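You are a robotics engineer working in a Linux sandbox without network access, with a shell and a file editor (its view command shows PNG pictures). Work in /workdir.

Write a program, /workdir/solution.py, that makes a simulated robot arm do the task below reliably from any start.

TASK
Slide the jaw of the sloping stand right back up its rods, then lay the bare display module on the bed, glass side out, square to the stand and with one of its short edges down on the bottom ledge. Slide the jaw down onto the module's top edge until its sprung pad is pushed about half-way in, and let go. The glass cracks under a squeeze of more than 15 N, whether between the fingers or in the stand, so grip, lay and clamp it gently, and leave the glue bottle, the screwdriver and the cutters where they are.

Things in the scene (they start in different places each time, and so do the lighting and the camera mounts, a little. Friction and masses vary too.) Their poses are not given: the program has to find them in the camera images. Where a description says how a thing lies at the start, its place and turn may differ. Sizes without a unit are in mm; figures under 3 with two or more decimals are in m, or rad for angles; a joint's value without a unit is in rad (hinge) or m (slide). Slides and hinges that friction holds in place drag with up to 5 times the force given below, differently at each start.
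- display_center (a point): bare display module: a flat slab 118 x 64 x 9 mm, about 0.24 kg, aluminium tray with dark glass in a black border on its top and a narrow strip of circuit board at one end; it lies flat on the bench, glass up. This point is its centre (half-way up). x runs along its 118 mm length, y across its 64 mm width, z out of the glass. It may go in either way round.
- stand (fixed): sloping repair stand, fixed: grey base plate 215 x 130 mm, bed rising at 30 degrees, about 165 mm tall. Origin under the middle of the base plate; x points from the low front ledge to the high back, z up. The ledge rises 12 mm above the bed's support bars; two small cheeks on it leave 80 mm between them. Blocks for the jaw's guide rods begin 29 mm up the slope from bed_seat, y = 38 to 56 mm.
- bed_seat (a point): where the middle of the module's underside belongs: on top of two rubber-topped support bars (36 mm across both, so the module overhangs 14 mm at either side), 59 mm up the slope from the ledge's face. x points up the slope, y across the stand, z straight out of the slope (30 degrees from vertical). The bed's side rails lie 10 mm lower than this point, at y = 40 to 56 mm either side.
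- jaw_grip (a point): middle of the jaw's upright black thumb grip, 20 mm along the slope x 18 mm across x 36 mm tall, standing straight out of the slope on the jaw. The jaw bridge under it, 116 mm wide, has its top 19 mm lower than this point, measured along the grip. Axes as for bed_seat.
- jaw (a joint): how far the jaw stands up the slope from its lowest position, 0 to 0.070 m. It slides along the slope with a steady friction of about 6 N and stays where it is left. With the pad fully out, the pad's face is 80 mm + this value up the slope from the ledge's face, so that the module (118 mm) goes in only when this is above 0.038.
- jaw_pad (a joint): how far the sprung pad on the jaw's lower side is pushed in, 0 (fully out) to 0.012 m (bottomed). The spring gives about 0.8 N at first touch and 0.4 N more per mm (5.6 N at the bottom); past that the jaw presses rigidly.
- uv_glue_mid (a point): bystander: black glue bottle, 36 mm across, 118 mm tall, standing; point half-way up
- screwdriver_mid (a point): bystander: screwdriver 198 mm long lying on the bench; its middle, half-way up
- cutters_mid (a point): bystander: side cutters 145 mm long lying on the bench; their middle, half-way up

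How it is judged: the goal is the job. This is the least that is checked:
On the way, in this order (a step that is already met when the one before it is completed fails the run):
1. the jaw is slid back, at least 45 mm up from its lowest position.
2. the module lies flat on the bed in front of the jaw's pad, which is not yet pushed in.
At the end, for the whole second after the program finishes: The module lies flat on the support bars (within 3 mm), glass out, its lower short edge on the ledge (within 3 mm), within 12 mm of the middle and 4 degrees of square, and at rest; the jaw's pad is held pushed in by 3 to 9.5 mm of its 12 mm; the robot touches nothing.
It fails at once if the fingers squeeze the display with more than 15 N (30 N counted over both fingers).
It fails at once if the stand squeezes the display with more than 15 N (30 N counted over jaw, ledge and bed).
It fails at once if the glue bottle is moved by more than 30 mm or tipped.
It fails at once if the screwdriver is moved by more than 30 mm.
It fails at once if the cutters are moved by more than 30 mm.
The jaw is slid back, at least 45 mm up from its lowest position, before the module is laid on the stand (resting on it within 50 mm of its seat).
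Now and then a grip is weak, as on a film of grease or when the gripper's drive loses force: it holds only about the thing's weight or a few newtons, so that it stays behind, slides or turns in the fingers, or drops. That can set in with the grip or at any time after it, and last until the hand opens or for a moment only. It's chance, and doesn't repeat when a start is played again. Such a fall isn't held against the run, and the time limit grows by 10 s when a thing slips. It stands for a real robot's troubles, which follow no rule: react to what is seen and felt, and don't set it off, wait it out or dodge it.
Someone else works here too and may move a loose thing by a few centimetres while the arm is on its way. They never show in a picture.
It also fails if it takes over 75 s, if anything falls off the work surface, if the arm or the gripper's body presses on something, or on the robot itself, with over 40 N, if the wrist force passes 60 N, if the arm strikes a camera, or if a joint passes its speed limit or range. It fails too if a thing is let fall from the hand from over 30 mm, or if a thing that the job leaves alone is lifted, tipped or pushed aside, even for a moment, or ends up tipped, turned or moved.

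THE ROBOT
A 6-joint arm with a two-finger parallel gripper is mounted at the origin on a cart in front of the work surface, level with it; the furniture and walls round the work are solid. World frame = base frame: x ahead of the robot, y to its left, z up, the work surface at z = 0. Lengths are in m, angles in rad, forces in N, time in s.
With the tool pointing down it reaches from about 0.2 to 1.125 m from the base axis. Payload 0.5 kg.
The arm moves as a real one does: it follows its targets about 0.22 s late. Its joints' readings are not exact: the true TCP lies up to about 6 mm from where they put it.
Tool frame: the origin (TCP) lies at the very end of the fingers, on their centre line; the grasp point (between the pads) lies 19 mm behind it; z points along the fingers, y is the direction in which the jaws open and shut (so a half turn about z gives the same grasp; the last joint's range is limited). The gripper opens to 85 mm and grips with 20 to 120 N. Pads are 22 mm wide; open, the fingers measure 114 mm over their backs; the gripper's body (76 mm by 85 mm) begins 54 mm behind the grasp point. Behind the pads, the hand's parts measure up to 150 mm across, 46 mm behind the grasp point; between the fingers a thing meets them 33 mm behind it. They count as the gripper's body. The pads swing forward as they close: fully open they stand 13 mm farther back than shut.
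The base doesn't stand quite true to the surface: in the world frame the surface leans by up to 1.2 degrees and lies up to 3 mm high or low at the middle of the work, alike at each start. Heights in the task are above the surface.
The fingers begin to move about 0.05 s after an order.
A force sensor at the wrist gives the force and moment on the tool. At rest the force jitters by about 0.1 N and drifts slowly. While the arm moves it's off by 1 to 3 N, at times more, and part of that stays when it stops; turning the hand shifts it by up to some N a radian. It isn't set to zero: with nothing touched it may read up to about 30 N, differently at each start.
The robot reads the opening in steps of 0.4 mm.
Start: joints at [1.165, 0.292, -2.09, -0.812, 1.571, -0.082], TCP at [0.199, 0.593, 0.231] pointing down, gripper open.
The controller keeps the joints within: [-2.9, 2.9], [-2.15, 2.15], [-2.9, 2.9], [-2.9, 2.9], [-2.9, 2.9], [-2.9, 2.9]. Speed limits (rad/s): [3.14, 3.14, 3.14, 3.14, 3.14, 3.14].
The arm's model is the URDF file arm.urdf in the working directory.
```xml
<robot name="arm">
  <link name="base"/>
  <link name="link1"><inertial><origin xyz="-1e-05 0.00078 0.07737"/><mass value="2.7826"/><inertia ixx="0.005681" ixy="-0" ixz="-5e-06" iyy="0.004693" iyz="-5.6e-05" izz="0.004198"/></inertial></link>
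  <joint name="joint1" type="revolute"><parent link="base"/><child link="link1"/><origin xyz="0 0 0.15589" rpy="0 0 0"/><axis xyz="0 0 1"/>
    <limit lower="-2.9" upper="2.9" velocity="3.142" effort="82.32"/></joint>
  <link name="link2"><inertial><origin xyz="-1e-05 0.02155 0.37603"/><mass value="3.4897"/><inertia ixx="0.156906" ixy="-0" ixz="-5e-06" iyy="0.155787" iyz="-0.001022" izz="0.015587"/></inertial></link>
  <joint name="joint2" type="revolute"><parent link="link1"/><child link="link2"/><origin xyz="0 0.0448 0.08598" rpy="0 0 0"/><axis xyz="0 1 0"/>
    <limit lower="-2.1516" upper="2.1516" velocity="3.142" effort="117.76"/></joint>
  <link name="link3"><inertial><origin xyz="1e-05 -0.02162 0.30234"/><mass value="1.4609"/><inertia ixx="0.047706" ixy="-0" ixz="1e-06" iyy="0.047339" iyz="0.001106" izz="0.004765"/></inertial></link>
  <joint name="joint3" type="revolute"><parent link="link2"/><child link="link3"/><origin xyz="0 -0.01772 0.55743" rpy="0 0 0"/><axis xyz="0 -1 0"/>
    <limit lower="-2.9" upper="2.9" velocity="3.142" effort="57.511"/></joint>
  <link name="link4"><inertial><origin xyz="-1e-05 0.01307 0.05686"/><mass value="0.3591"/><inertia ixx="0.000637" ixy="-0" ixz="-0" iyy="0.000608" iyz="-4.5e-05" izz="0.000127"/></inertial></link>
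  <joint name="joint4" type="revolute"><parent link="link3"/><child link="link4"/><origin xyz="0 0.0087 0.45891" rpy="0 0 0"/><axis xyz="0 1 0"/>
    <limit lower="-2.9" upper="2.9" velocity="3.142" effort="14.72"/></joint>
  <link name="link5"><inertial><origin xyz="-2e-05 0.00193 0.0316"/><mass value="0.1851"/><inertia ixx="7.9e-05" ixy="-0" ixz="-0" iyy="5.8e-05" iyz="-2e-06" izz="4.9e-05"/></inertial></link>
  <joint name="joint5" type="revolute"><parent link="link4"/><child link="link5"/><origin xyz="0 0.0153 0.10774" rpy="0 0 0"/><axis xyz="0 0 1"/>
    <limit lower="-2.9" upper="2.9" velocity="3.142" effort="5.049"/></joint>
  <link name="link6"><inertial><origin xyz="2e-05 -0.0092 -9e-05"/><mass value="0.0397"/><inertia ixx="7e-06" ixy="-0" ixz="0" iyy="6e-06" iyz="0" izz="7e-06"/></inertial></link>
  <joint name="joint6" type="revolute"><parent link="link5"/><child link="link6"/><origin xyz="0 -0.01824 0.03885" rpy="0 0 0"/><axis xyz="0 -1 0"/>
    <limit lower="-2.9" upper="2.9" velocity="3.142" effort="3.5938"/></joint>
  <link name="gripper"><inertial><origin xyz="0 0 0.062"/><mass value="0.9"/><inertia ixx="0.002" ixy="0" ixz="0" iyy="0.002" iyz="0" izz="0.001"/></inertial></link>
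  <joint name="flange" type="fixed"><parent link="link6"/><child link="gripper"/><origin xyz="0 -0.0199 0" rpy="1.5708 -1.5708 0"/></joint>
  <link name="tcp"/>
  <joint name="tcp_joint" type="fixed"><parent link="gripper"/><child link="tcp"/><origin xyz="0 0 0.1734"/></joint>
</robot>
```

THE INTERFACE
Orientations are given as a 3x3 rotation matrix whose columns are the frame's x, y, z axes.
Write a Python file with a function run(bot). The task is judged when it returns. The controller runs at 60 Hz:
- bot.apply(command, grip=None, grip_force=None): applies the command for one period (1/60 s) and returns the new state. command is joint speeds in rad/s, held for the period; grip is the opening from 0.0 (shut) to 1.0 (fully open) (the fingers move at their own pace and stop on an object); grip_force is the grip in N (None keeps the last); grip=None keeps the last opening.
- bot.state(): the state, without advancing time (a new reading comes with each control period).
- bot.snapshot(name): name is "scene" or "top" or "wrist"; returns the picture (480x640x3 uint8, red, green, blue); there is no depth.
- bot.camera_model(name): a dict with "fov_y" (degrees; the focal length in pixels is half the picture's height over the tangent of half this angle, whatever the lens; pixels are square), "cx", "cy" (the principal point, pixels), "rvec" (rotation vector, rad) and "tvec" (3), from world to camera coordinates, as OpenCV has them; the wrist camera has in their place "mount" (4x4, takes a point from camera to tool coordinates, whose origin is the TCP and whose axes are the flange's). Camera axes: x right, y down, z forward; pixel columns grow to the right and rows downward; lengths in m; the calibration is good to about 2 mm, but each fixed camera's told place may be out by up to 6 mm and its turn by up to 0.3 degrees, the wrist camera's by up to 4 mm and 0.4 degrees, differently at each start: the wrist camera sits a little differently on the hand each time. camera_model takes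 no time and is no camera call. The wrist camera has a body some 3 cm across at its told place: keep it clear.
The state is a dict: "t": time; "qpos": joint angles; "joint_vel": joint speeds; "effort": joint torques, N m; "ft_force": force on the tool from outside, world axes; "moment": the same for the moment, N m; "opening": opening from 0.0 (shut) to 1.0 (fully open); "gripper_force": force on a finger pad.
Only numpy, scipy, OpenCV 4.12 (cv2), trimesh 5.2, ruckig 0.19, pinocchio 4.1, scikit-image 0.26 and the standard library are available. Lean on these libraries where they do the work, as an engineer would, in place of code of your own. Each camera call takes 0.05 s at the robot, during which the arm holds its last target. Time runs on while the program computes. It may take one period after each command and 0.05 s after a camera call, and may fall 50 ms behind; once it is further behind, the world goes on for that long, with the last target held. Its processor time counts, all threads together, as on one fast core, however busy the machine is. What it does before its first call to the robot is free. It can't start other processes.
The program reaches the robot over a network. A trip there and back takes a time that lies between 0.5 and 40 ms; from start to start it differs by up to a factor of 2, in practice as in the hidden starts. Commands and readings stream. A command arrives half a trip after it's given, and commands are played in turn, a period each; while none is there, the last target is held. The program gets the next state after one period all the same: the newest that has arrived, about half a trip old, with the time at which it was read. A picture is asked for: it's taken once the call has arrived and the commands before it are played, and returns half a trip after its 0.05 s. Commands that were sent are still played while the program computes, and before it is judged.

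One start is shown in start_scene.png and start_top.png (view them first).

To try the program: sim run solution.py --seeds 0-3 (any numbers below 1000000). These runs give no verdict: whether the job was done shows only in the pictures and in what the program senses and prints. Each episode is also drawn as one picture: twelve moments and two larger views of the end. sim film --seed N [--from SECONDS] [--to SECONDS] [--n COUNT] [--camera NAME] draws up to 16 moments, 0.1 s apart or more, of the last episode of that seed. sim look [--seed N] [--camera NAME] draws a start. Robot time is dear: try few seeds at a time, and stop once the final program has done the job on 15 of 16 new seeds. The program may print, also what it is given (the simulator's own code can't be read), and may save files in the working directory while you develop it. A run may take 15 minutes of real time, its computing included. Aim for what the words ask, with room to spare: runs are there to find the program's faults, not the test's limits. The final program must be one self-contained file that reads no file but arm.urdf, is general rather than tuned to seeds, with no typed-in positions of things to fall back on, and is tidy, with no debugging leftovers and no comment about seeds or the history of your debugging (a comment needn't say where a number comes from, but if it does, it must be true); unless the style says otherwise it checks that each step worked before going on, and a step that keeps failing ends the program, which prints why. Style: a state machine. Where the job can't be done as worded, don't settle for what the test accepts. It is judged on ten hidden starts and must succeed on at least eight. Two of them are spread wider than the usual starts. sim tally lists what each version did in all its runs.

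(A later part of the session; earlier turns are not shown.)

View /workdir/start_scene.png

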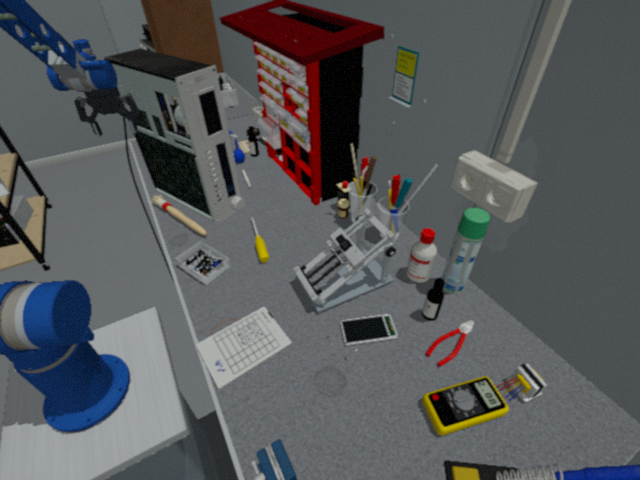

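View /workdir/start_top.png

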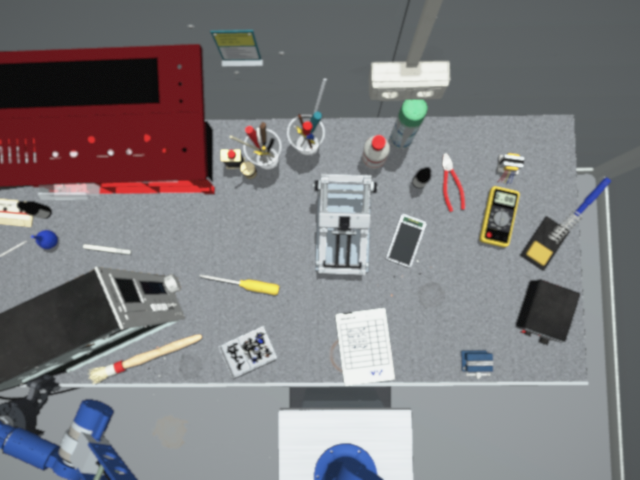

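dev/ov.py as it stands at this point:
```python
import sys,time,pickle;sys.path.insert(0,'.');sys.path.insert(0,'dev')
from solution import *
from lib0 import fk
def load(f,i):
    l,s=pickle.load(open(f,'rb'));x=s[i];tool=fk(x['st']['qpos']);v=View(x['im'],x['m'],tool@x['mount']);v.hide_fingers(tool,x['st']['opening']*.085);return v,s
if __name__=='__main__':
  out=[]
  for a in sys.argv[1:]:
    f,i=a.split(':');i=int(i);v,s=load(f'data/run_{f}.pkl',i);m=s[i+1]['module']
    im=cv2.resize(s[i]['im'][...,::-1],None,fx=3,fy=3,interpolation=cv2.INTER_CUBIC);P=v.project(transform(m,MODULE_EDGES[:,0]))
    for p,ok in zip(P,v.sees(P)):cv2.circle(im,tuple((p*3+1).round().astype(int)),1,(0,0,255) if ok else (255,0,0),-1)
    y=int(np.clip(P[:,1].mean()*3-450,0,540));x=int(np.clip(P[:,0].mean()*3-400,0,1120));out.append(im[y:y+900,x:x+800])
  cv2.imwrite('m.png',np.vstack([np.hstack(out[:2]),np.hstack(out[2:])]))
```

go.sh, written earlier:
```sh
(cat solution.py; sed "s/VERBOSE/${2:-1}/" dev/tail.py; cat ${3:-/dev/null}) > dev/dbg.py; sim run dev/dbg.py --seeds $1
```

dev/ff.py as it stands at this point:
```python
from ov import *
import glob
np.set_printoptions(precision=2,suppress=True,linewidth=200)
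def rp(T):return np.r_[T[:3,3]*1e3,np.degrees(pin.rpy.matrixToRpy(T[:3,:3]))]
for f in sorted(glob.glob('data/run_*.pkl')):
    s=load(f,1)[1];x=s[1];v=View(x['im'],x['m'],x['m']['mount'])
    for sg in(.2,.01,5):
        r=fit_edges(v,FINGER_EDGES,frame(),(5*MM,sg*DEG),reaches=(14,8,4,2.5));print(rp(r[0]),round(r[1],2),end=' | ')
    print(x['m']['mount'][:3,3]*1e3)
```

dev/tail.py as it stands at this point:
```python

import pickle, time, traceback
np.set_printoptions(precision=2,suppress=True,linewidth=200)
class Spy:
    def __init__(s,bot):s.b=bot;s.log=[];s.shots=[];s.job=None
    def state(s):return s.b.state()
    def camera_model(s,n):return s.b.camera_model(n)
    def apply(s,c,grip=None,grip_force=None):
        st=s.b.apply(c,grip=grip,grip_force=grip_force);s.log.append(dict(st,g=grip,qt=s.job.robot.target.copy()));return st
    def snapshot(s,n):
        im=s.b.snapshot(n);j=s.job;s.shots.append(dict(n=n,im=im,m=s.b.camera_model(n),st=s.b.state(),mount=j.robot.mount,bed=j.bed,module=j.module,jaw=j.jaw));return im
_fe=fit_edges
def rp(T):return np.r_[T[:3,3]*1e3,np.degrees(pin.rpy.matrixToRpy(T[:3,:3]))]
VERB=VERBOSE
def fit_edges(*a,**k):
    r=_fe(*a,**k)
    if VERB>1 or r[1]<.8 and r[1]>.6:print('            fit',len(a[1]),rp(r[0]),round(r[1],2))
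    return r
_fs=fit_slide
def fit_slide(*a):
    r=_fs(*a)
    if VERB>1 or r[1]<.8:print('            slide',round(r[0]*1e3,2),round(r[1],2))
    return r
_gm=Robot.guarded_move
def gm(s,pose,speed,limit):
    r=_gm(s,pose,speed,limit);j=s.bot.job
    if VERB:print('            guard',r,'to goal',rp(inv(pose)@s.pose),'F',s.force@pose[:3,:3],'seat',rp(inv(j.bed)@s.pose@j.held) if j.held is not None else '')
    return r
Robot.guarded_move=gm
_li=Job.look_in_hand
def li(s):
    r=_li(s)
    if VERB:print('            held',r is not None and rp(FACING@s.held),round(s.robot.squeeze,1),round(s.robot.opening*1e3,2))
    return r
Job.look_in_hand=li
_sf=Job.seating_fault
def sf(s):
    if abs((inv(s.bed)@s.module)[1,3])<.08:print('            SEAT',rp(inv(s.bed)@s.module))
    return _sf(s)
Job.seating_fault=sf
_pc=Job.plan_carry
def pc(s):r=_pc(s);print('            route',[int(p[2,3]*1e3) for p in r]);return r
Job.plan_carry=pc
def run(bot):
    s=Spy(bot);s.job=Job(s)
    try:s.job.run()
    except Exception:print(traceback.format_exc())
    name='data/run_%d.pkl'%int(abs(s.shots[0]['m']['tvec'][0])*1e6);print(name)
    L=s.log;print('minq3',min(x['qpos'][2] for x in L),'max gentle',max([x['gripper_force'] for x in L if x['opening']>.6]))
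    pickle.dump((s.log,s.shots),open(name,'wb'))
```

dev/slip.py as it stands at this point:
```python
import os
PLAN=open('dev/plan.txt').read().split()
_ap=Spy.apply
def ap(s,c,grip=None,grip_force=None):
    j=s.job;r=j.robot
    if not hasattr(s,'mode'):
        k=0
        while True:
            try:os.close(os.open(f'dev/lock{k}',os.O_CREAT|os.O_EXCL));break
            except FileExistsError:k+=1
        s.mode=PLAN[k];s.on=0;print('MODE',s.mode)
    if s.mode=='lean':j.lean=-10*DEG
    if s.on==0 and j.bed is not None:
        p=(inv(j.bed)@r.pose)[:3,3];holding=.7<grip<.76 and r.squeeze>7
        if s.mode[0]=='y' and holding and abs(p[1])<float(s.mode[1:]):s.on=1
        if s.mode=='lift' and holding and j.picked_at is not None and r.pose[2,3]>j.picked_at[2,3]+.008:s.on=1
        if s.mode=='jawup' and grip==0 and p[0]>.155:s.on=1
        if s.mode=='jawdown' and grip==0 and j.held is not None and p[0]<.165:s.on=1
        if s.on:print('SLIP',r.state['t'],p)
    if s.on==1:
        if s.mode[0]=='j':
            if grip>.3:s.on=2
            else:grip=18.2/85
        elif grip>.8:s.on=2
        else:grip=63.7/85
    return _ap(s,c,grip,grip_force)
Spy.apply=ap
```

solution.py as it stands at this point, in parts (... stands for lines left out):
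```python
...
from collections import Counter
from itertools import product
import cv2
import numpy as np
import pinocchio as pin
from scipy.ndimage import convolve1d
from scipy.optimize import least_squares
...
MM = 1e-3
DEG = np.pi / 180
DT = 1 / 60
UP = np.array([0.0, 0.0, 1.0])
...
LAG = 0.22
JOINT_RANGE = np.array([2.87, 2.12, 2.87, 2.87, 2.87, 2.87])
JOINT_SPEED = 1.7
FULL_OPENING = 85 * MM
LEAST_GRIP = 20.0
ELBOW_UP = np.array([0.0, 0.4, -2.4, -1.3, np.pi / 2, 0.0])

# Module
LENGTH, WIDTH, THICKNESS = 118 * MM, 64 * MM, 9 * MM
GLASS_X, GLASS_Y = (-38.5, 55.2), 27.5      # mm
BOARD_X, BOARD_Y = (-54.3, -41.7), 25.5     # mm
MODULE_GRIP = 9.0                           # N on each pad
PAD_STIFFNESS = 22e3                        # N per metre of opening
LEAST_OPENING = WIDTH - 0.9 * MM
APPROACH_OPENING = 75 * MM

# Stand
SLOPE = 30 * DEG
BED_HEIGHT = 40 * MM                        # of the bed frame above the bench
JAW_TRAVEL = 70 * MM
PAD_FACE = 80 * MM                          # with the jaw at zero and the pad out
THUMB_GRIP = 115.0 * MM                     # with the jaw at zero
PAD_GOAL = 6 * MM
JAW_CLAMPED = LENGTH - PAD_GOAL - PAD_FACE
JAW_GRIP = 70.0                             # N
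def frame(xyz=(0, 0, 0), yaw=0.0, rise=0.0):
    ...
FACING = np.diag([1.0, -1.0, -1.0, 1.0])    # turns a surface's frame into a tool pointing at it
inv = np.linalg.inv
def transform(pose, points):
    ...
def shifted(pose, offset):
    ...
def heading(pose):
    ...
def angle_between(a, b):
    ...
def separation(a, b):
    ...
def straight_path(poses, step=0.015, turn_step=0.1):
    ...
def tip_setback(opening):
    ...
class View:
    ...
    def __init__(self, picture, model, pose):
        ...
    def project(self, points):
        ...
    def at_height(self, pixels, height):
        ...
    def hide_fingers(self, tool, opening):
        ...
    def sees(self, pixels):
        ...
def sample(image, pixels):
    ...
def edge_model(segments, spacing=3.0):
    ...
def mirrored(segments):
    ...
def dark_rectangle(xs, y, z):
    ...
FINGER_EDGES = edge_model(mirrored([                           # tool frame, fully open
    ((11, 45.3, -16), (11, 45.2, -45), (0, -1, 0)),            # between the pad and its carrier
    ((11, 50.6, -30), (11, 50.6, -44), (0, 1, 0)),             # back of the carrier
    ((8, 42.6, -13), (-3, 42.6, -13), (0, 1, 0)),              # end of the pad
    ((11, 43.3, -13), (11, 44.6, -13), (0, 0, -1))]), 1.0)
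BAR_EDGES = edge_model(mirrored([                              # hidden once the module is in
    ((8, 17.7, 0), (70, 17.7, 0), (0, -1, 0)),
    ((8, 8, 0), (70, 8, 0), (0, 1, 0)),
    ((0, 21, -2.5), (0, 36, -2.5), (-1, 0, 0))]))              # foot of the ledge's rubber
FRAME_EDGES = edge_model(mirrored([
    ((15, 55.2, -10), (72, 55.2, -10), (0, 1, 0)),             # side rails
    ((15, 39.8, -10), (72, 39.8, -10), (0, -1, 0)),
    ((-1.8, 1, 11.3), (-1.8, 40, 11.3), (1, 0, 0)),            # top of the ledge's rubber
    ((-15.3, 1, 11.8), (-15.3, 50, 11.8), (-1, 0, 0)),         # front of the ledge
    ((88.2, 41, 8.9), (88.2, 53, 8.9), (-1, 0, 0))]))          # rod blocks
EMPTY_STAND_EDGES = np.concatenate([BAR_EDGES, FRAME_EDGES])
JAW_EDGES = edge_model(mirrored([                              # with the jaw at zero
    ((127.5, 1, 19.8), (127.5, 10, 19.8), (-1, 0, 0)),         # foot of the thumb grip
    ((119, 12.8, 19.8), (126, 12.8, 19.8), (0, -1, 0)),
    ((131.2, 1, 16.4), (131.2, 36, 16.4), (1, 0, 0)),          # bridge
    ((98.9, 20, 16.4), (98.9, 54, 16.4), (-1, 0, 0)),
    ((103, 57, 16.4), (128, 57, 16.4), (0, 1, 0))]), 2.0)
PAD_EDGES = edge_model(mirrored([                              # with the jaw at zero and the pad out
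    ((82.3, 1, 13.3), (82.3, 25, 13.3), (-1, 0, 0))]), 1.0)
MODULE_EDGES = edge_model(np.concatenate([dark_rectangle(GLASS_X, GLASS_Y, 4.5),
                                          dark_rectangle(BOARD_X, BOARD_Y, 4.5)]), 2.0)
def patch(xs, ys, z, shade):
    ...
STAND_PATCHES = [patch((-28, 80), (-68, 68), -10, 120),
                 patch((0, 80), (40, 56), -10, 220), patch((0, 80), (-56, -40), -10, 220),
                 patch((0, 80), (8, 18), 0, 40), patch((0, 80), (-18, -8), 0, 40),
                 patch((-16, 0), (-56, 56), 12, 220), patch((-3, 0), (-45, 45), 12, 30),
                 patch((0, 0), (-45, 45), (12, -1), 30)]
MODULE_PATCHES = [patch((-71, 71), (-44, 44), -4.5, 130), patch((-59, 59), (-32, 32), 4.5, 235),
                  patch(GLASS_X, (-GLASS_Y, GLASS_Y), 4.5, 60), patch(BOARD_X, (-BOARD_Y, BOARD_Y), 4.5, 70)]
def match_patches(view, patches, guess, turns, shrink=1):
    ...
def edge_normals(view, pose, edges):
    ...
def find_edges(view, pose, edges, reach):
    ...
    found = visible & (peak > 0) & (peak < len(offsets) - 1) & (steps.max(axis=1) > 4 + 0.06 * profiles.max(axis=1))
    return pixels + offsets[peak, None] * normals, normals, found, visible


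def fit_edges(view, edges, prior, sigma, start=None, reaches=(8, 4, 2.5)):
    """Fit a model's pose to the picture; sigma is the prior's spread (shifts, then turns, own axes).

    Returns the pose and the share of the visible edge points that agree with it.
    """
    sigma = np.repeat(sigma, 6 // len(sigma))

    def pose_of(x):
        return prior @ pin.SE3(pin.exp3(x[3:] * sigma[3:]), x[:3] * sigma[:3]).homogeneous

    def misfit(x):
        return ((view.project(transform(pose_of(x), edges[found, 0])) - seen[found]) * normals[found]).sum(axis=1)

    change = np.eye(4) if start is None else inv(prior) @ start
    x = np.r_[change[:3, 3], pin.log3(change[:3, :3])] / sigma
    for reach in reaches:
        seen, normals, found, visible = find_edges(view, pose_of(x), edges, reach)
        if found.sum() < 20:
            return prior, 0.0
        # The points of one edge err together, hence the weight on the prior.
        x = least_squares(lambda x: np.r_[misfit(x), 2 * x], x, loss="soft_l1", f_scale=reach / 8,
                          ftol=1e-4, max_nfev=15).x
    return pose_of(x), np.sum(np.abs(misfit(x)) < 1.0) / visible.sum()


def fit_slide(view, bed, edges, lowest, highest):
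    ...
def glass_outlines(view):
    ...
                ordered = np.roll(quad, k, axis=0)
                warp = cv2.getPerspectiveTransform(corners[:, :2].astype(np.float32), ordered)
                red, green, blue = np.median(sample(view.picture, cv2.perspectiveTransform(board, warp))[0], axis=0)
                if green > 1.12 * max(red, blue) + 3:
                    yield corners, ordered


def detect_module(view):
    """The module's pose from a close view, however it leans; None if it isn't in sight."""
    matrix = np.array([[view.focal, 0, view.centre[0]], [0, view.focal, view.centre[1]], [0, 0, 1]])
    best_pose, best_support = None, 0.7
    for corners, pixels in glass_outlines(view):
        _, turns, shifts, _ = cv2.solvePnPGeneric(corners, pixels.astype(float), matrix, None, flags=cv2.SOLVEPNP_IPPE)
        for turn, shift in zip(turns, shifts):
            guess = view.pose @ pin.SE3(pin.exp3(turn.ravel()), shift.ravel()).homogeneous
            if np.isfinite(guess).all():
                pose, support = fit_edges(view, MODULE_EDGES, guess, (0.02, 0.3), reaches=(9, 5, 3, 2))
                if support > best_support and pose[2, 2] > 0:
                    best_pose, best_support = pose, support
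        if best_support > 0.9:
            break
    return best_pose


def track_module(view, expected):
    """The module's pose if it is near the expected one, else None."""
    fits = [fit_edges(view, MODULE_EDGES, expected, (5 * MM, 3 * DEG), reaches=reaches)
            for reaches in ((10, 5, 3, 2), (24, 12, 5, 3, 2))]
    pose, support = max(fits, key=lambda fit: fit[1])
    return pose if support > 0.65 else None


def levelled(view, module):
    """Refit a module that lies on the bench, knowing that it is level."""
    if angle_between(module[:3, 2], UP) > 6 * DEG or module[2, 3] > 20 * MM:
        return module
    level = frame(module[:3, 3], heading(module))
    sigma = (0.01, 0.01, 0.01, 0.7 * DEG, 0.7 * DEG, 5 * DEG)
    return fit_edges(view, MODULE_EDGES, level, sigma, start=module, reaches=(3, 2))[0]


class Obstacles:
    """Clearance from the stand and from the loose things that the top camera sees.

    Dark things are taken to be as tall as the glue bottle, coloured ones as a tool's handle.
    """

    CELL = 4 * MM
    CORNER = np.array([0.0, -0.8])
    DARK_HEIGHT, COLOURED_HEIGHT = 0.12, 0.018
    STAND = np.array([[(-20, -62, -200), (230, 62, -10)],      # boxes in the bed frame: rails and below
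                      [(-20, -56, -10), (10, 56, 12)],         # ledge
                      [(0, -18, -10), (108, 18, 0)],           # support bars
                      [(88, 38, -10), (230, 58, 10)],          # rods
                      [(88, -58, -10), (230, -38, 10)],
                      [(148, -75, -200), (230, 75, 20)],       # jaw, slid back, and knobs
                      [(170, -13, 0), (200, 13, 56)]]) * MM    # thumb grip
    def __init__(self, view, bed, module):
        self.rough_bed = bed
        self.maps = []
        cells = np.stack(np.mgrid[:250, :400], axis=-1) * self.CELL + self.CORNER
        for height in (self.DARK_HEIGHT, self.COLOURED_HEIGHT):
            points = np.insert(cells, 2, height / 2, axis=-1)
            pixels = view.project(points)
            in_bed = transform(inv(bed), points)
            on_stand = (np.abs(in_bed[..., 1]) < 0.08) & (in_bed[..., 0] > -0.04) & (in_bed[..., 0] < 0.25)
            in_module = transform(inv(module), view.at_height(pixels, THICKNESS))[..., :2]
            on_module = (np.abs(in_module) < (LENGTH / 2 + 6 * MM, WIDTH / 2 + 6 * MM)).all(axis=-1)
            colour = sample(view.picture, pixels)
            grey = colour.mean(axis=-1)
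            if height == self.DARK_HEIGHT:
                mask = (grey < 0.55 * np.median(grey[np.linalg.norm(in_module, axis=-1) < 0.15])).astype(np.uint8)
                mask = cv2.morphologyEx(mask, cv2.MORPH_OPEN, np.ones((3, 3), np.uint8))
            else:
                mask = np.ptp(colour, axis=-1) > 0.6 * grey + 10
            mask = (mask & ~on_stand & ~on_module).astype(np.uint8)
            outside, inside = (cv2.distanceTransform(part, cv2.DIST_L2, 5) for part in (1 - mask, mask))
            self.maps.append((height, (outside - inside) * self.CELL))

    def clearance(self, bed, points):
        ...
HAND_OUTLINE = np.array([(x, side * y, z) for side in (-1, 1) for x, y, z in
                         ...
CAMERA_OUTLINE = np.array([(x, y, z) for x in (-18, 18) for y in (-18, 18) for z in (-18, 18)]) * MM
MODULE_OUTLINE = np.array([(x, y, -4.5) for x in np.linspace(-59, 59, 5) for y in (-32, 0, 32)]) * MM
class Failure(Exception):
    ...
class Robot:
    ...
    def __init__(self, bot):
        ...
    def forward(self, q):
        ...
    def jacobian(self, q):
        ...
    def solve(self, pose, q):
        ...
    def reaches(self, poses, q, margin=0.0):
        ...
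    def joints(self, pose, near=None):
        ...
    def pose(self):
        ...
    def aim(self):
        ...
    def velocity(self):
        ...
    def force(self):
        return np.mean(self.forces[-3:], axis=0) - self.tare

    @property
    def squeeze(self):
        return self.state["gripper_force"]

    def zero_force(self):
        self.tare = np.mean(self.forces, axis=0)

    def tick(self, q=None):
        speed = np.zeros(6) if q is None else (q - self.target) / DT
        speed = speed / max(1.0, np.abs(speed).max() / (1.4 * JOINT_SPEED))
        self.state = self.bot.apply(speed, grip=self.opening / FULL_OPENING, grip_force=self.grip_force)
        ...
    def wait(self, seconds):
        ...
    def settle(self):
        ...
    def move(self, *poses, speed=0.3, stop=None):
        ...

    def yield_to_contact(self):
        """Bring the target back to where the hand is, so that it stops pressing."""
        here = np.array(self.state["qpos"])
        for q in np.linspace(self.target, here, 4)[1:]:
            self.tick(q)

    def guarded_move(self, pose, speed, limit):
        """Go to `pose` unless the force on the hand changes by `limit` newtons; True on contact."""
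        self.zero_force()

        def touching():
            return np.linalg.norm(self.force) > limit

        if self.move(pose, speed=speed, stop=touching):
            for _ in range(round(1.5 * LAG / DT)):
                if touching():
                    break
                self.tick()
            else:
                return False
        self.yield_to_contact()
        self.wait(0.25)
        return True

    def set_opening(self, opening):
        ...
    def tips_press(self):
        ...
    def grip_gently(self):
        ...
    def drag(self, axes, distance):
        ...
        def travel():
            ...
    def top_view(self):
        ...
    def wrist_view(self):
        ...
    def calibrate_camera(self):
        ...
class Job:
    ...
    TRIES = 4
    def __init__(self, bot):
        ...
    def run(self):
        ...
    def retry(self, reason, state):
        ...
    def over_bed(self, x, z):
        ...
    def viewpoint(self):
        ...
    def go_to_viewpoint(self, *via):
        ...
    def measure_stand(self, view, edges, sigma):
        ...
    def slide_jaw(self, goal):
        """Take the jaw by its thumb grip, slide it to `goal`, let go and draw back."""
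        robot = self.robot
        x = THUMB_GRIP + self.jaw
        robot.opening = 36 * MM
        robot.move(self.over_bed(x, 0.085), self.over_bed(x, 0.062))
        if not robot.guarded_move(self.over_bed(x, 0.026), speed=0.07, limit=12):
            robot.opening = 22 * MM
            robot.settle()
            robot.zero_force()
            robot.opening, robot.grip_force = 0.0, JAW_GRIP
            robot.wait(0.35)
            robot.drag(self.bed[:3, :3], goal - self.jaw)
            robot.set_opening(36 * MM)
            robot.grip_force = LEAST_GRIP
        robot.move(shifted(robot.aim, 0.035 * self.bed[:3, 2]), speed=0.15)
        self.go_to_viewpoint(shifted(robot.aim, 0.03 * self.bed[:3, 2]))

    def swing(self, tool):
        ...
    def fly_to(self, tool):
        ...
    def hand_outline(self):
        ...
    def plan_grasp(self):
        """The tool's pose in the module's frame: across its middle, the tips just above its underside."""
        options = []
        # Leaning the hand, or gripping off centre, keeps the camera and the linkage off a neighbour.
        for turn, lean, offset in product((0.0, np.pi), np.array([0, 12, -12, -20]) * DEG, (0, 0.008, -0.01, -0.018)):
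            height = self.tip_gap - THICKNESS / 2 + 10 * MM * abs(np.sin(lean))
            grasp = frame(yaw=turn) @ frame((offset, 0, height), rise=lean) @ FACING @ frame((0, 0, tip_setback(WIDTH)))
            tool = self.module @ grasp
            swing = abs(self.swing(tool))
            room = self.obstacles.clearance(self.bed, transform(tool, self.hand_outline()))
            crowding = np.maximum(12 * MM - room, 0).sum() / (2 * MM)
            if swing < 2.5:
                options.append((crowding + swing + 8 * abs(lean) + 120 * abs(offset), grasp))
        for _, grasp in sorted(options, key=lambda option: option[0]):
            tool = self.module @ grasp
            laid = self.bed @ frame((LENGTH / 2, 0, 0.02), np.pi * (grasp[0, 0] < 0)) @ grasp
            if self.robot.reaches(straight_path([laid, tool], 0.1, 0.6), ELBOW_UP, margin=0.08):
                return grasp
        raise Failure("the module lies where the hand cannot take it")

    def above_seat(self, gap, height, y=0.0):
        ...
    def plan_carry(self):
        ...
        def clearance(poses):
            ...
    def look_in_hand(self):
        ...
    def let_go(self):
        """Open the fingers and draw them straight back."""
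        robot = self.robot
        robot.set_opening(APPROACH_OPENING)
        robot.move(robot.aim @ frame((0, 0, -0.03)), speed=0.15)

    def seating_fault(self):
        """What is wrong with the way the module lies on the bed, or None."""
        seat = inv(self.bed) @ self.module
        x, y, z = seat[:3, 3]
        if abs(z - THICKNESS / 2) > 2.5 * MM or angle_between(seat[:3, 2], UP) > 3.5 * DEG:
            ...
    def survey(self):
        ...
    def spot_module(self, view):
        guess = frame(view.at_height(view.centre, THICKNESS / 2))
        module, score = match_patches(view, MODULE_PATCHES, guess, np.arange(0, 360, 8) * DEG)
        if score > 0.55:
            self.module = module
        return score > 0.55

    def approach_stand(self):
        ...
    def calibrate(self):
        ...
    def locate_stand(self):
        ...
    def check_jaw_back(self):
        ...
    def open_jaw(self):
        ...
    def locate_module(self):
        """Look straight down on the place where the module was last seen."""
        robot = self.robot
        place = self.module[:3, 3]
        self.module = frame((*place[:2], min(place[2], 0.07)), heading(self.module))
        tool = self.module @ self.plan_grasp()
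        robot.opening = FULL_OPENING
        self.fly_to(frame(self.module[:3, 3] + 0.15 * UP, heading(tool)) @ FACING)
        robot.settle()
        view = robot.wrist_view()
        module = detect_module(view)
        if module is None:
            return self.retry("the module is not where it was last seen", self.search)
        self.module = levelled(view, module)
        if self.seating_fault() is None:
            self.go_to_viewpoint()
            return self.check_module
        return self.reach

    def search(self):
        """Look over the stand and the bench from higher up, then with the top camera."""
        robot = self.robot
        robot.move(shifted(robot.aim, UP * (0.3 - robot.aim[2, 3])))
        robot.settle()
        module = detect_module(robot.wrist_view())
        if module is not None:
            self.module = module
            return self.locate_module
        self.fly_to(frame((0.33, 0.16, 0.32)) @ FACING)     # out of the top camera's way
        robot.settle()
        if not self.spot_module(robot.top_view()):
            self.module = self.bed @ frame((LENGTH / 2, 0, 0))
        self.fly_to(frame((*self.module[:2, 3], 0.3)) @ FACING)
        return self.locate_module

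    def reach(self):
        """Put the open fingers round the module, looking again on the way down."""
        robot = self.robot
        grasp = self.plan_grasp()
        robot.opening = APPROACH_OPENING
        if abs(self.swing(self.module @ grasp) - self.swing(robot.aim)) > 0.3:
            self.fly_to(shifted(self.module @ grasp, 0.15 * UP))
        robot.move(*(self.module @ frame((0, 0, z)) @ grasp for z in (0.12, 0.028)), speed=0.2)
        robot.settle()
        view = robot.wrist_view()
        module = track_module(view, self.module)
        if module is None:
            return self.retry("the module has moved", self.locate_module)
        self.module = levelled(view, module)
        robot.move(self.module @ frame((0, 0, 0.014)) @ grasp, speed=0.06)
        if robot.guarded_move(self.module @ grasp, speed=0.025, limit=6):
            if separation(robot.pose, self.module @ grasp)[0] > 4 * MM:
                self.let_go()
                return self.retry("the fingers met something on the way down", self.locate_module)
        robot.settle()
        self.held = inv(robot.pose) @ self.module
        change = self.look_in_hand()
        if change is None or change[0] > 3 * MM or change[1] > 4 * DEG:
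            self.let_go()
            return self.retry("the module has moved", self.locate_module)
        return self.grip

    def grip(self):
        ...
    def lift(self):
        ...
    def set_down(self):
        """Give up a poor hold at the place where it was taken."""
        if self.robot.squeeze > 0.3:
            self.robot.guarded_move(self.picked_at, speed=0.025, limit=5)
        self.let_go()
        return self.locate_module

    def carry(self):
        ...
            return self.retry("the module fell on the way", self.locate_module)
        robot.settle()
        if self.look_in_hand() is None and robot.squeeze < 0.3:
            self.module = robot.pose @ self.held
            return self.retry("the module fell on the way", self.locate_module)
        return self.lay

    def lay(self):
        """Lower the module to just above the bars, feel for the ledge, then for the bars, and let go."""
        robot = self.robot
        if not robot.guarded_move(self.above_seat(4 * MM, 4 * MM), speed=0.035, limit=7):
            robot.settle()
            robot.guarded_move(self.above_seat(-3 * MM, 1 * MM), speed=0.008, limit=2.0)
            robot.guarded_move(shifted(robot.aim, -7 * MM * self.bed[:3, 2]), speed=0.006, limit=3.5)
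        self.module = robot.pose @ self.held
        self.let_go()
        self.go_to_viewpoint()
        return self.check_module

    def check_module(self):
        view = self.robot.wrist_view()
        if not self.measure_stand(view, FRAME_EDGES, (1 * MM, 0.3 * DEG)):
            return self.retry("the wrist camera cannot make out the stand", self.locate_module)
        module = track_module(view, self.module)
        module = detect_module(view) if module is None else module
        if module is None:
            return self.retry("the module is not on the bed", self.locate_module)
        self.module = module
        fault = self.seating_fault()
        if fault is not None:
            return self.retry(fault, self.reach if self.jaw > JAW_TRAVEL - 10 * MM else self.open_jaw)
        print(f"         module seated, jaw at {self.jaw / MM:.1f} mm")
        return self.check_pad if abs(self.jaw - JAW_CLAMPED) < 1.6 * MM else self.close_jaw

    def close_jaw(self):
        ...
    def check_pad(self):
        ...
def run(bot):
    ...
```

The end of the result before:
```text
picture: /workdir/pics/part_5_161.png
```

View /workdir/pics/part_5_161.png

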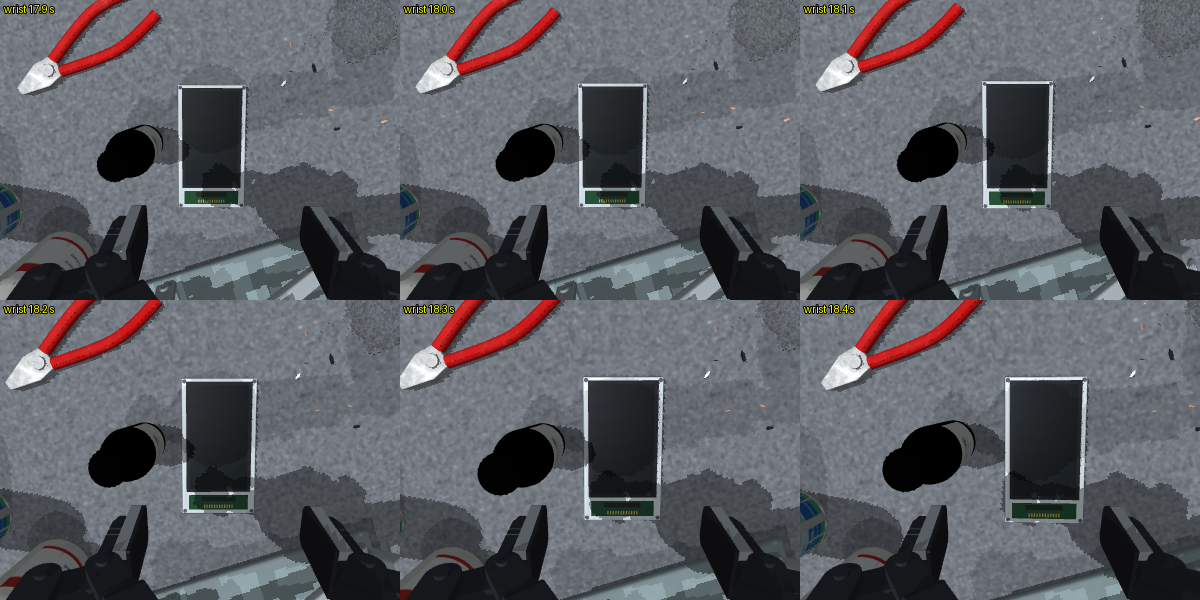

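```bash
cd /workdir; cat > dev/basin.py <<'E'
from ov import *
import glob
np.set_printoptions(precision=2,suppress=True,linewidth=200)
rng=np.random.default_rng(0)
for f in sorted(glob.glob('data/run_*.pkl')+glob.glob('data/old/run_*.pkl')):
    s=load(f,1)[1];n=len(s)
    if n<12:continue
    v=load(f,n-1)[0];bed=s[-1]['bed'];ref=s[-1]['module'];ref,sup=fit_edges(v,MODULE_EDGES,ref,(.005,.05),reaches=(3,2));bad=0;t=time.time();ws=[]
    for k in range(16):
        e=ref@frame(rng.normal(0,1,3)*(.003,.002,.002),rng.normal(0,.02),rng.normal(0,.02));m=track_module(v,e)
        if m is None or separation(m,ref)[1]>.03 or separation(m,ref)[0]>.0015:
            bad+=1
            if m is not None:ws.append(round(fit_edges(v,MODULE_EDGES,m,(.005,.05),reaches=(2,))[1],2))
    d=detect_module(v)
    print(f,round(sup,2),'flip' if (inv(bed)@ref)[0,0]<0 else '',bad,ws,round((time.time()-t)/16,2),d is not None and np.array(separation(d,ref))*(1e3,57))
E
python dev/basin.py
cat dev/ed.py - > dev/e5.py <<'E'
R("np.sum(np.abs(misfit(x)) < 1.0) / visible.sum()","np.sum(1 / (1 + misfit(x) ** 2)) / visible.sum()")
R("Returns the pose and the share of the visible edge points that agree with it.","Returns the pose and its support: how well the visible edge points agree with it, 0 to 1.")
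between("def detect_module","class Obstacles",'''def best_fit(view, prior, sigma, searches):
    """Fit the module with near and far searches: a far one can catch a neighbour's edge."""
    fits = [fit_edges(view, MODULE_EDGES, prior, sigma, reaches=reaches) for reaches in searches]
    return max(fits, key=lambda fit: fit[1])


def detect_module(view):
    """The module's pose from a close view, however it leans; None if it isn't in sight."""
    matrix = np.array([[view.focal, 0, view.centre[0]], [0, view.focal, view.centre[1]], [0, 0, 1]])
    best_pose, best_support = None, 0.65
    for corners, pixels in glass_outlines(view):
        _, turns, shifts, _ = cv2.solvePnPGeneric(corners, pixels.astype(float), matrix, None, flags=cv2.SOLVEPNP_IPPE)
        for turn, shift in zip(turns, shifts):
            guess = view.pose @ pin.SE3(pin.exp3(turn.ravel()), shift.ravel()).homogeneous
            if np.isfinite(guess).all():
                pose, support = best_fit(view, guess, (0.02, 0.3), ((4, 2), (9, 5, 3, 2)))
                if support > best_support and pose[2, 2] > 0:
                    best_pose, best_support = pose, support
        if best_support > 0.9:
            break
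    return best_pose


def track_module(view, expected):
    """The module's pose if it is near the expected one, else None."""
    pose, support = best_fit(view, expected, (5 * MM, 3 * DEG), ((4, 3, 2), (10, 5, 3, 2), (24, 12, 5, 3, 2)))
    return pose if support > 0.6 else None


def rested(view, module, bed):
    """Refit the module as lying flat on the bed or the bench, unless the picture says that it leans."""
    in_bed = inv(bed) @ module
    if abs(in_bed[1, 3]) < 0.03 and in_bed[0, 3] > 0.03:
        flat = bed @ frame((*in_bed[:2, 3], THICKNESS / 2), heading(in_bed))
    else:
        flat = frame(module[:3, 3], heading(module))
    _, leaning_support = fit_edges(view, MODULE_EDGES, module, (2 * MM, 1 * DEG), reaches=(2,))
    # Starts either way along the module tell the end of the glass from the ledge's rubber.
    sigma = (5 * MM, 5 * MM, 3 * MM, 0.7 * DEG, 0.5 * DEG, 3 * DEG)
    fits = [best_fit(view, flat @ frame((x, 0, 0)), sigma, ((4, 3, 2),)) for x in (0, -2.5 * MM, 2.5 * MM)]
    pose, support = max(fits, key=lambda fit: fit[1])
    return pose if support > leaning_support - 0.02 else module


''')
s=s.replace("levelled(view, module)","rested(view, module, self.bed)")
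R("""        self.module = module
        fault = self""","""        self.module = rested(view, module, self.bed)
        fault = self""")
R("points = np.insert(cells, 2, height / 2, axis=-1)","points = np.insert(cells, 2, 0.7 * height, axis=-1)")
R("APPROACH_OPENING = 75","APPROACH_OPENING = 73")
R("""        for turn, lean, offset in product((0.0, np.pi), np.array([0, 12, -12, -20]) * DEG, (0, 0.008, -0.01, -0.018)):
""","""        for turn, lean, offset in product((0.0, np.pi), GRASP_LEANS, GRASP_OFFSETS):
""")
R("\n\n# Stand\n","\nGRASP_LEANS = np.array([0, 12, -12, -20]) * DEG\nGRASP_OFFSETS = np.array([0, 8, -10, -18, -28]) * MM\n\n# Stand\n")
between("        robot = self.robot\n        route = self.plan_carry()","    def lay(self)",'''        robot = self.robot
        arrived = robot.move(*self.plan_carry(), speed=0.2, stop=lambda: robot.squeeze < 0.3)
        self.module = robot.pose @ self.held
        robot.settle()
        change = self.look_in_hand()
        if robot.squeeze < 0.3 and (change is None or change[0] > 6 * MM):
            return self.retry("the module fell on the way", self.locate_module)
        return self.lay if arrived else self.retry("the grip weakened on the way", self.carry)

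''')
save()
E
python dev/e5.py; python dev/basin.py; sed -i 's/m=track_module(v,e)/m=track_module(v,e);m=m if m is None else rested(v,m,bed)/' dev/basin.py; python dev/basin.py
```

```text
data/old/run_58351.pkl 1.0  0 [] 0.07 [0.01 0.09]
data/old/run_59810.pkl 1.0 flip 0 [] 0.05 [0.07 0.03]
data/old/run_61087.pkl 1.0  0 [] 0.05 [0.06 0.03]
data/old/run_62253.pkl 1.0 flip 0 [] 0.06 [0.04 0.05]
data/old/run_70228.pkl 1.0 flip 0 [] 0.05 [0.04 0.06]
data/run_30030.pkl 1.0  0 [] 0.06 [0.01 0.04]
data/run_30156.pkl 1.0  0 [] 0.06 [0.04 0.05]
data/run_31048.pkl 1.0 flip 8 [np.float64(0.83), np.float64(0.83), np.float64(0.84), np.float64(0.85), np.float64(0.85), np.float64(0.83), np.float64(0.83), np.float64(0.85)] 0.07 [0.01 0.03]
data/run_36365.pkl 1.0 flip 9 [np.float64(0.89), np.float64(0.89), np.float64(0.9), np.float64(0.9), np.float64(0.88), np.float64(0.87), np.float64(0.89), np.float64(0.89), np.float64(0.88)] 0.06 [0.01 0.03]
data/run_42886.pkl 1.0  0 [] 0.06 [0.07 0.03]
data/run_57739.pkl 1.0  0 [] 0.06 [0.01 0.02]
data/old/run_58351.pkl 0.98  0 [] 0.08 [0.01 0.09]
data/old/run_59810.pkl 0.98 flip 0 [] 0.07 [0.07 0.03]
data/old/run_61087.pkl 0.98  0 [] 0.08 [0.03 0.02]
data/old/run_62253.pkl 0.99 flip 0 [] 0.1 [0.04 0.05]
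data/old/run_70228.pkl 0.99 flip 0 [] 0.09 [0.01 0.06]
data/run_30030.pkl 0.98  0 [] 0.1 [0.04 0.02]
data/run_30156.pkl 0.98  0 [] 0.1 [0.   0.02]
data/run_31048.pkl 0.99 flip 7 [np.float64(0.8), np.float64(0.8), np.float64(0.8), np.float64(0.8), np.float64(0.8), np.float64(0.8), np.float64(0.8)] 0.09 [0.01 0.03]
data/run_36365.pkl 0.98 flip 4 [np.float64(0.82), np.float64(0.81), np.float64(0.82), np.float64(0.81)] 0.07 [0.01 0.03]
data/run_42886.pkl 0.98  0 [] 0.07 [0.07 0.03]
data/run_57739.pkl 0.99  0 [] 0.07 [0.02 0.  ]
data/old/run_58351.pkl 0.98  0 [] 0.12 [0.01 0.09]
data/old/run_59810.pkl 0.98 flip 0 [] 0.12 [0.07 0.03]
data/old/run_61087.pkl 0.98  0 [] 0.12 [0.03 0.02]
data/old/run_62253.pkl 0.99 flip 0 [] 0.12 [0.04 0.05]
data/old/run_70228.pkl 0.99 flip 0 [] 0.11 [0.01 0.06]
data/run_30030.pkl 0.98  0 [] 0.14 [0.04 0.02]
data/run_30156.pkl 0.98  0 [] 0.13 [0.   0.02]
data/run_31048.pkl 0.99 flip 0 [] 0.13 [0.01 0.03]
data/run_36365.pkl 0.98 flip 0 [] 0.12 [0.01 0.03]
data/run_42886.pkl 0.98  0 [] 0.13 [0.07 0.03]
data/run_57739.pkl 0.99  0 [] 0.17 [0.02 0.  ]
```

```bash
cd /workdir; cat dev/ed.py - > dev/e6.py <<'E'
R("LEAST_OPENING = WIDTH - 0.9 * MM","LEAST_OPENING = WIDTH - 0.85 * MM           # under 12 N")
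between("    def guarded_move","        if self.move(pose, speed=speed, stop=touching)",'''    def guarded_move(self, pose, speed, limit):
        """Go to `pose`; True if cut short by `limit` newtons on the hand or by losing what it holds."""
        self.zero_force()
        holding = not self.empty

        def touching():
            return np.linalg.norm(self.force) > limit or (holding and self.empty)

''')
R("""    def zero_force(self):
""","""    @property
    def empty(self):
        return self.squeeze < 0.3

    def zero_force(self):
""")
R("stop=lambda: robot.squeeze < 0.3","stop=lambda: robot.empty")
R("if robot.squeeze < 0.3 and (change","if robot.empty and (change")
R("if self.robot.squeeze > 0.3:","if not self.robot.empty:")
between("        if not robot.guarded_move(self.above_seat(4","        self.module = robot.pose @ self.held\n        self.let_go()","""        if not robot.empty and not robot.guarded_move(self.above_seat(4 * MM, 4 * MM), speed=0.035, limit=7):
            robot.settle()
            robot.guarded_move(self.above_seat(-3 * MM, 1 * MM), speed=0.008, limit=2.0)
            if not robot.empty:
                robot.guarded_move(shifted(robot.aim, -7 * MM * self.bed[:3, 2]), speed=0.006, limit=3.5)
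""")
between("        module = track_module(view, self.module)\n        module = detect_module","        fault = self","""        sightings = [rested(view, module, self.bed)
                     for module in (track_module(view, self.module), detect_module(view)) if module is not None]
        if not sightings:
            return self.retry("the module is not on the bed", self.locate_module)
        self.module = max(sightings, key=lambda module: module_support(view, module))
""")
R("""    _, leaning_support = fit_edges(view, MODULE_EDGES, module, (2 * MM, 1 * DEG), reaches=(2,))
""","")
R("leaning_support - 0.02","module_support(view, module) - 0.02")
R("def detect_module(view):","""def module_support(view, module):
    return fit_edges(view, MODULE_EDGES, module, (2 * MM, 1 * DEG), reaches=(2,))[1]


def detect_module(view):""")
save()
E
python dev/e6.py; sed -i "s/    if VERB>1 or r\[1\]<.8 and r\[1\]>.6:print/    if VERB>1 or r[1]<.75 and len(a[1])!=204 and len(a[1])!=126:print/" dev/tail.py; rm -f dev/lock*; echo lift y0.005 y0.04 jawup > dev/plan.txt;  sed -i "s/    if s.mode=='lean':/    if s.mode=='jawup':/" dev/slip.py; bash dev/go.sh 9,10,11,12 1 dev/slip.py
```

```text
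seed 9: ran (47.53 s, 1.23 s of it while the program computed)
  peaks (forces smoothed over 0.04 s; joint_speed as a share of its limit): {'wrist_N': 24.43, 'joint_speed': 0.51}; upsets: ['display was moved 22 mm at 14.6 s']
  printed:
      0.0 s  survey
      0.0 s  approach_stand
    MODE lift
      3.3 s  calibrate
      3.3 s  locate_stand
      4.8 s  check_jaw_back
             jaw at 16.3 mm
      4.9 s  open_jaw
                guard False to goal [-0.28 -0.04 -0.29  0.01 -0.04 -0.  ] F [-0.29 -0.19  0.56] seat 
     13.5 s  check_jaw_back
             jaw at 69.8 mm
     13.6 s  locate_module
     15.5 s  reach
                guard False to goal [-0.56  0.86  0.29 -0.03 -0.09  0.08] F [-0.09 -0.23  0.2 ] seat 
                held [   0.24    0.97    9.31   -0.09    0.09 -179.91] 0.0 73.0
     19.0 s  grip
             gripping with 8.4 N
     20.4 s  lift
                held [   0.33    0.33    9.28   -0.03   -0.04 -179.98] 8.4 63.29
    SLIP 20.95 [-0.01 -0.23 -0.04]
                held [   1.33    1.33  -12.69    0.08   -0.04 -179.35] 0.0 63.29
             the module slipped as it was lifted
     21.6 s  set_down
     22.4 s  locate_module
     23.9 s  reach
                guard False to goal [-0.35 -0.15 -0.03 -0.01 -0.03 -0.01] F [-0.02  0.45 -0.17] seat [ -18.86 -233.33  -63.52   23.35  -19.49  128.4 ]
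                held [   0.29    0.07    9.11    0.08    0.06 -179.99] 0.0 73.0
     27.7 s  grip
             gripping with 8.3 N
     28.9 s  lift
                held [   0.23    0.33    9.09    0.05   -0.01 -179.97] 8.3 63.29
                held [   0.24    0.33    9.05    0.07    0.04 -179.97] 8.4 63.29
     30.1 s  carry
                route [35, 25, 104, 95]
                held [   0.23    0.34    9.02   -0.11    0.17 -179.97] 8.5 63.29
     32.8 s  lay
                guard False to goal [-0.1  -0.11 -0.18  0.01 -0.01 -0.01] F [-0.04  0.07 -0.24] seat [  62.91    0.11    8.68   -0.01   -0.01 -179.99]
                guard True to goal [ 3.91 -0.42 -0.69 -0.04  0.32 -0.05] F [ 4.46  0.01 -0.71] seat [  59.86    0.43    6.18    0.04    0.32 -179.95]
                guard True to goal [-0.03  0.02 -6.14  0.    0.05 -0.02] F [ 4.34 -0.28 -1.44] seat [  59.82    0.41    5.41    0.02    0.28 -179.95]
     38.4 s  check_module
                SEAT [  59.07    0.25    5.5    -0.01   -0.5  -179.97]
             module seated, jaw at 69.8 mm
     38.4 s  close_jaw
                guard False to goal [-0.19 -0.14 -0.28  0.01 -0.04 -0.01] F [-0.18 -0.08 -0.27] seat [ 184.85    0.47   35.29   -0.12    0.14 -179.96]
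     46.0 s  check_module
                SEAT [  59.2     0.33    6.1     0.02   -0.09 -179.95]
             module seated, jaw at 32.8 mm
     46.1 s  check_pad
    done: the pad is pushed in by 5.5 mm
    data/run_64333.pkl
    minq3 -2.55731543652024 max gentle 8.696320205926895
seed 10: ran (46.93 s, 1.52 s of it while the program computed)
  peaks (forces smoothed over 0.04 s; joint_speed as a share of its limit): {'wrist_N': 26.12, 'joint_speed': 0.48}
  printed:
      0.0 s  survey
      0.0 s  approach_stand
    MODE jawup
      3.1 s  calibrate
      3.1 s  locate_stand
      4.2 s  check_jaw_back
             jaw at 12.0 mm
      4.3 s  open_jaw
                guard False to goal [-0.67 -0.92 -0.33  0.02 -0.05 -0.11] F [-0.83  0.23  0.06] seat 
    SLIP 8.575 [0.16 0.   0.03]
     11.1 s  check_jaw_back
             jaw at 43.1 mm
     11.2 s  open_jaw
                guard False to goal [-0.28 -0.06 -0.28 -0.01 -0.04 -0.01] F [ 0.05  0.58 -0.08] seat 
     18.7 s  check_jaw_back
             jaw at 70.1 mm
     18.8 s  locate_module
     21.2 s  reach
                guard False to goal [ 0.57 -0.38  0.08  0.04 -0.01 -0.08] F [0.36 0.2  0.05] seat 
                held [-0.33 -0.71  9.31  0.04 -0.19 -0.07] 0.0 73.0
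     24.8 s  grip
             gripping with 8.4 N
     26.1 s  lift
                held [ 0.02  0.28  9.23  0.04 -0.19 -0.06] 8.4 63.3
                held [-0.    0.28  9.16 -0.06 -0.22 -0.05] 8.5 63.3
     27.2 s  carry
                route [35, 25, 102, 93]
                held [-0.12  0.25  9.31 -0.31  0.04 -0.06] 8.6 63.3
     30.5 s  lay
                guard False to goal [-0.13  0.05 -0.12 -0.02 -0.03  0.  ] F [ 0.01 -0.33 -0.32] seat [62.88 -0.05  8.62 -0.02  0.03 -0.  ]
                guard True to goal [ 4.72  0.25 -0.14  0.08  0.32  0.18] F [ 4.45 -0.92 -0.72] seat [60.67 -0.26  5.64  0.08 -0.32 -0.18]
                guard True to goal [-0.05 -0.04 -6.41  0.    0.09  0.06] F [ 4.1  -0.66 -3.56] seat [60.58 -0.2   5.11  0.07 -0.3  -0.18]
     36.5 s  check_module
                SEAT [58.98 -0.52  4.31 -0.    0.14 -0.07]
             module seated, jaw at 70.0 mm
     36.6 s  close_jaw
                guard False to goal [-0.26 -0.03 -0.22 -0.01 -0.04 -0.01] F [-1.19  0.18 -0.1 ] seat [186.28   0.28  35.45  -0.33  10.08  -0.05]
     44.4 s  check_module
                SEAT [58.9  -0.46  4.56  0.03 -0.13 -0.04]
             module seated, jaw at 32.3 mm
     44.4 s  check_pad
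             the pad is not seen to be half-way in
     44.7 s  check_module
                SEAT [58.94 -0.47  4.58  0.09 -0.15 -0.03]
             module seated, jaw at 32.3 mm
     44.8 s  check_pad
             the pad is not seen to be half-way in
     45.1 s  check_module
                SEAT [58.89 -0.47  4.52 -0.03 -0.16 -0.02]
             module seated, jaw at 32.3 mm
     45.2 s  check_pad
             the pad is not seen to be half-way in
     45.4 s  check_module
                SEAT [58.86 -0.48  4.48 -0.04 -0.15 -0.02]
             module seated, jaw at 32.3 mm
     45.5 s  check_pad
    Traceback (most recent call last):
      File "/workdir/dev/dbg.py", line 1094, in run
        try:s.job.run()
            ~~~~~~~~~^^
      File "/workdir/dev/dbg.py", line 683, in run
        state = state()
      File "/workdir/dev/dbg.py", line 1039, in check_pad
        return self.retry("the pad is not seen to be half-way in", self.check_module)
               ~~~~~~~~~~^^^^^^^^^^^^^^^^^^^^^^^^^^^^^^^^^^^^^^^^^^^^^^^^^^^^^^^^^^^^
      File "/workdir/dev/dbg.py", line 688, in retry
        raise Failure(f"{reason}, {self.TRIES} times")
    program.Failure: the pad is not seen to be half-way in, 4 times
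    
    data/run_48004.pkl
    minq3 -2.675527226099648 max gentle 9.054218530654907
seed 11: ran (51.87 s, 1.22 s of it while the program computed)
  peaks (forces smoothed over 0.04 s; joint_speed as a share of its limit): {'wrist_N': 23.89, 'joint_speed': 0.52}
  printed:
      0.0 s  survey
      0.0 s  approach_stand
    MODE y0.04
      3.1 s  calibrate
      3.1 s  locate_stand
      4.7 s  check_jaw_back
                slide 3.9 0.63
                slide 3.9 0.67
             jaw at 3.9 mm
      4.8 s  open_jaw
                guard False to goal [-0.11  0.2  -0.31 -0.02 -0.03  0.01] F [-0.13  0.44  0.19] seat 
     13.1 s  check_jaw_back
             jaw at 69.7 mm
     13.1 s  locate_module
     15.2 s  reach
                guard False to goal [-0.25 -0.2   0.19  0.01 -0.05 -0.  ] F [ 0.23 -0.05  0.29] seat 
                held [  0.55   0.04   9.5    0.03   0.03 179.98] 0.0 73.0
     18.8 s  grip
             gripping with 8.4 N
     20.0 s  lift
                held [   0.55    0.25    9.34    0.01    0.09 -180.  ] 8.4 63.3
                held [  0.57   0.26   9.28   0.02   0.19 179.99] 8.5 63.3
     21.3 s  carry
                route [35, 25, 105, 95]
    SLIP 23.625 [ 0.06 -0.04  0.03]
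                held False 0.0 63.3
             the module fell on the way
     24.4 s  locate_module
                SEAT [-145.84   15.34   30.77    2.51  -30.08  175.17]
     26.6 s  reach
                guard False to goal [-0.3  -0.16 -0.02 -0.02 -0.03 -0.  ] F [-0.24  0.56  0.46] seat [-143.02   15.96   31.51    2.93  -29.58  175.24]
                held [  0.63   0.28   9.44  -0.     0.05 179.97] 0.0 73.0
     31.2 s  grip
             gripping with 8.4 N
     32.5 s  lift
                held [  0.67   0.25   9.46   0.04   0.07 179.94] 8.4 63.3
                held [  0.68   0.26   9.38   0.13   0.17 179.93] 8.5 63.3
     33.6 s  carry
                route [70, 60, 101, 95]
                held [  0.67   0.26   9.41   0.05   0.22 179.95] 8.6 63.3
     37.0 s  lay
                guard False to goal [-0.15  0.07 -0.13 -0.02 -0.02 -0.01] F [-0.12 -0.29 -0.15] seat [  62.86   -0.06    8.63    0.02   -0.02 -179.99]
                guard True to goal [ 3.7   0.51 -0.36  0.06  0.25  0.13] F [ 3.64 -0.83 -0.97] seat [ 59.66  -0.52   5.85  -0.06   0.25 179.87]
                guard True to goal [-0.07 -0.05 -6.09 -0.01  0.05  0.03] F [ 4.52  0.12 -1.33] seat [ 59.58  -0.45   5.03  -0.04   0.21 179.88]
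     42.5 s  check_module
                SEAT [  58.16   -1.81    3.9    -0.03   -0.61 -179.98]
             module seated, jaw at 69.3 mm
     42.5 s  close_jaw
                guard False to goal [-0.21  0.05 -0.23 -0.01 -0.04 -0.  ] F [-0.18 -0.26 -0.14] seat [184.77   0.21  35.64   0.06   0.18 179.95]
     50.2 s  check_module
                SEAT [ 58.09  -1.85   4.2   -0.    -0.23 179.96]
             module seated, jaw at 32.5 mm
     50.3 s  check_pad
    done: the pad is pushed in by 5.2 mm
    data/run_49506.pkl
    minq3 -2.6588053846426427 max gentle 8.796628564596176
seed 12: ran (37.78 s, 1.48 s of it while the program computed)
  peaks (forces smoothed over 0.04 s; joint_speed as a share of its limit): {'wrist_N': 23.75, 'joint_speed': 0.53}
  printed:
      0.0 s  survey
      0.0 s  approach_stand
    MODE y0.005
      3.5 s  calibrate
      3.5 s  locate_stand
      5.2 s  check_jaw_back
                slide 19.9 0.71
                slide 19.9 0.71
             jaw at 19.9 mm
      5.3 s  open_jaw
                guard False to goal [-0.11  0.13 -0.39 -0.01 -0.02  0.  ] F [-1.05 -0.56 -0.15] seat 
     13.4 s  check_jaw_back
             jaw at 69.7 mm
     13.5 s  locate_module
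     15.6 s  reach
                guard False to goal [-0.16 -0.03 -0.05 -0.01 -0.02 -0.02] F [ 0.03 -0.55 -0.  ] seat 
                held [ 0.57  0.09  9.26 -0.09 -0.15 -0.01] 0.0 73.0
     19.1 s  grip
             gripping with 8.4 N
     20.4 s  lift
                held [ 0.54  0.27  9.3  -0.09 -0.07 -0.02] 8.4 63.3
                held [ 0.55  0.27  9.25 -0.06 -0.11 -0.03] 8.5 63.3
     21.5 s  carry
                route [35, 25, 103, 94]
    SLIP 23.7583 [ 0.07 -0.    0.03]
                held [ 0.64 -1.92 14.87 13.72 23.05  2.68] 0.0 63.3
             the module fell on the way
     24.4 s  locate_module
                SEAT [57.95 -0.17  2.83 -0.1   0.03  0.19]
     28.4 s  check_module
                SEAT [58.54  0.33  3.87  0.02  0.2   0.08]
             module seated, jaw at 69.6 mm
     28.5 s  close_jaw
                guard False to goal [-0.24  0.05 -0.27 -0.   -0.04  0.  ] F [-0.66  0.06  0.62] seat [185.01  -1.97  41.14  13.72  23.09   2.68]
     36.1 s  check_module
                SEAT [58.7   0.36  4.14 -0.12  0.01  0.08]
             module seated, jaw at 32.9 mm
     36.2 s  check_pad
    done: the pad is pushed in by 5.5 mm
    data/run_33634.pkl
    minq3 -2.611314700196285 max gentle 8.562508821487427
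seed 9 drawn, picture: /workdir/pics/film_23_9.png
seed 10 drawn, picture: /workdir/pics/film_23_10.png
seed 11 drawn, picture: /workdir/pics/film_23_11.png
seed 12 drawn, picture: /workdir/pics/film_23_12.png
4 run
```

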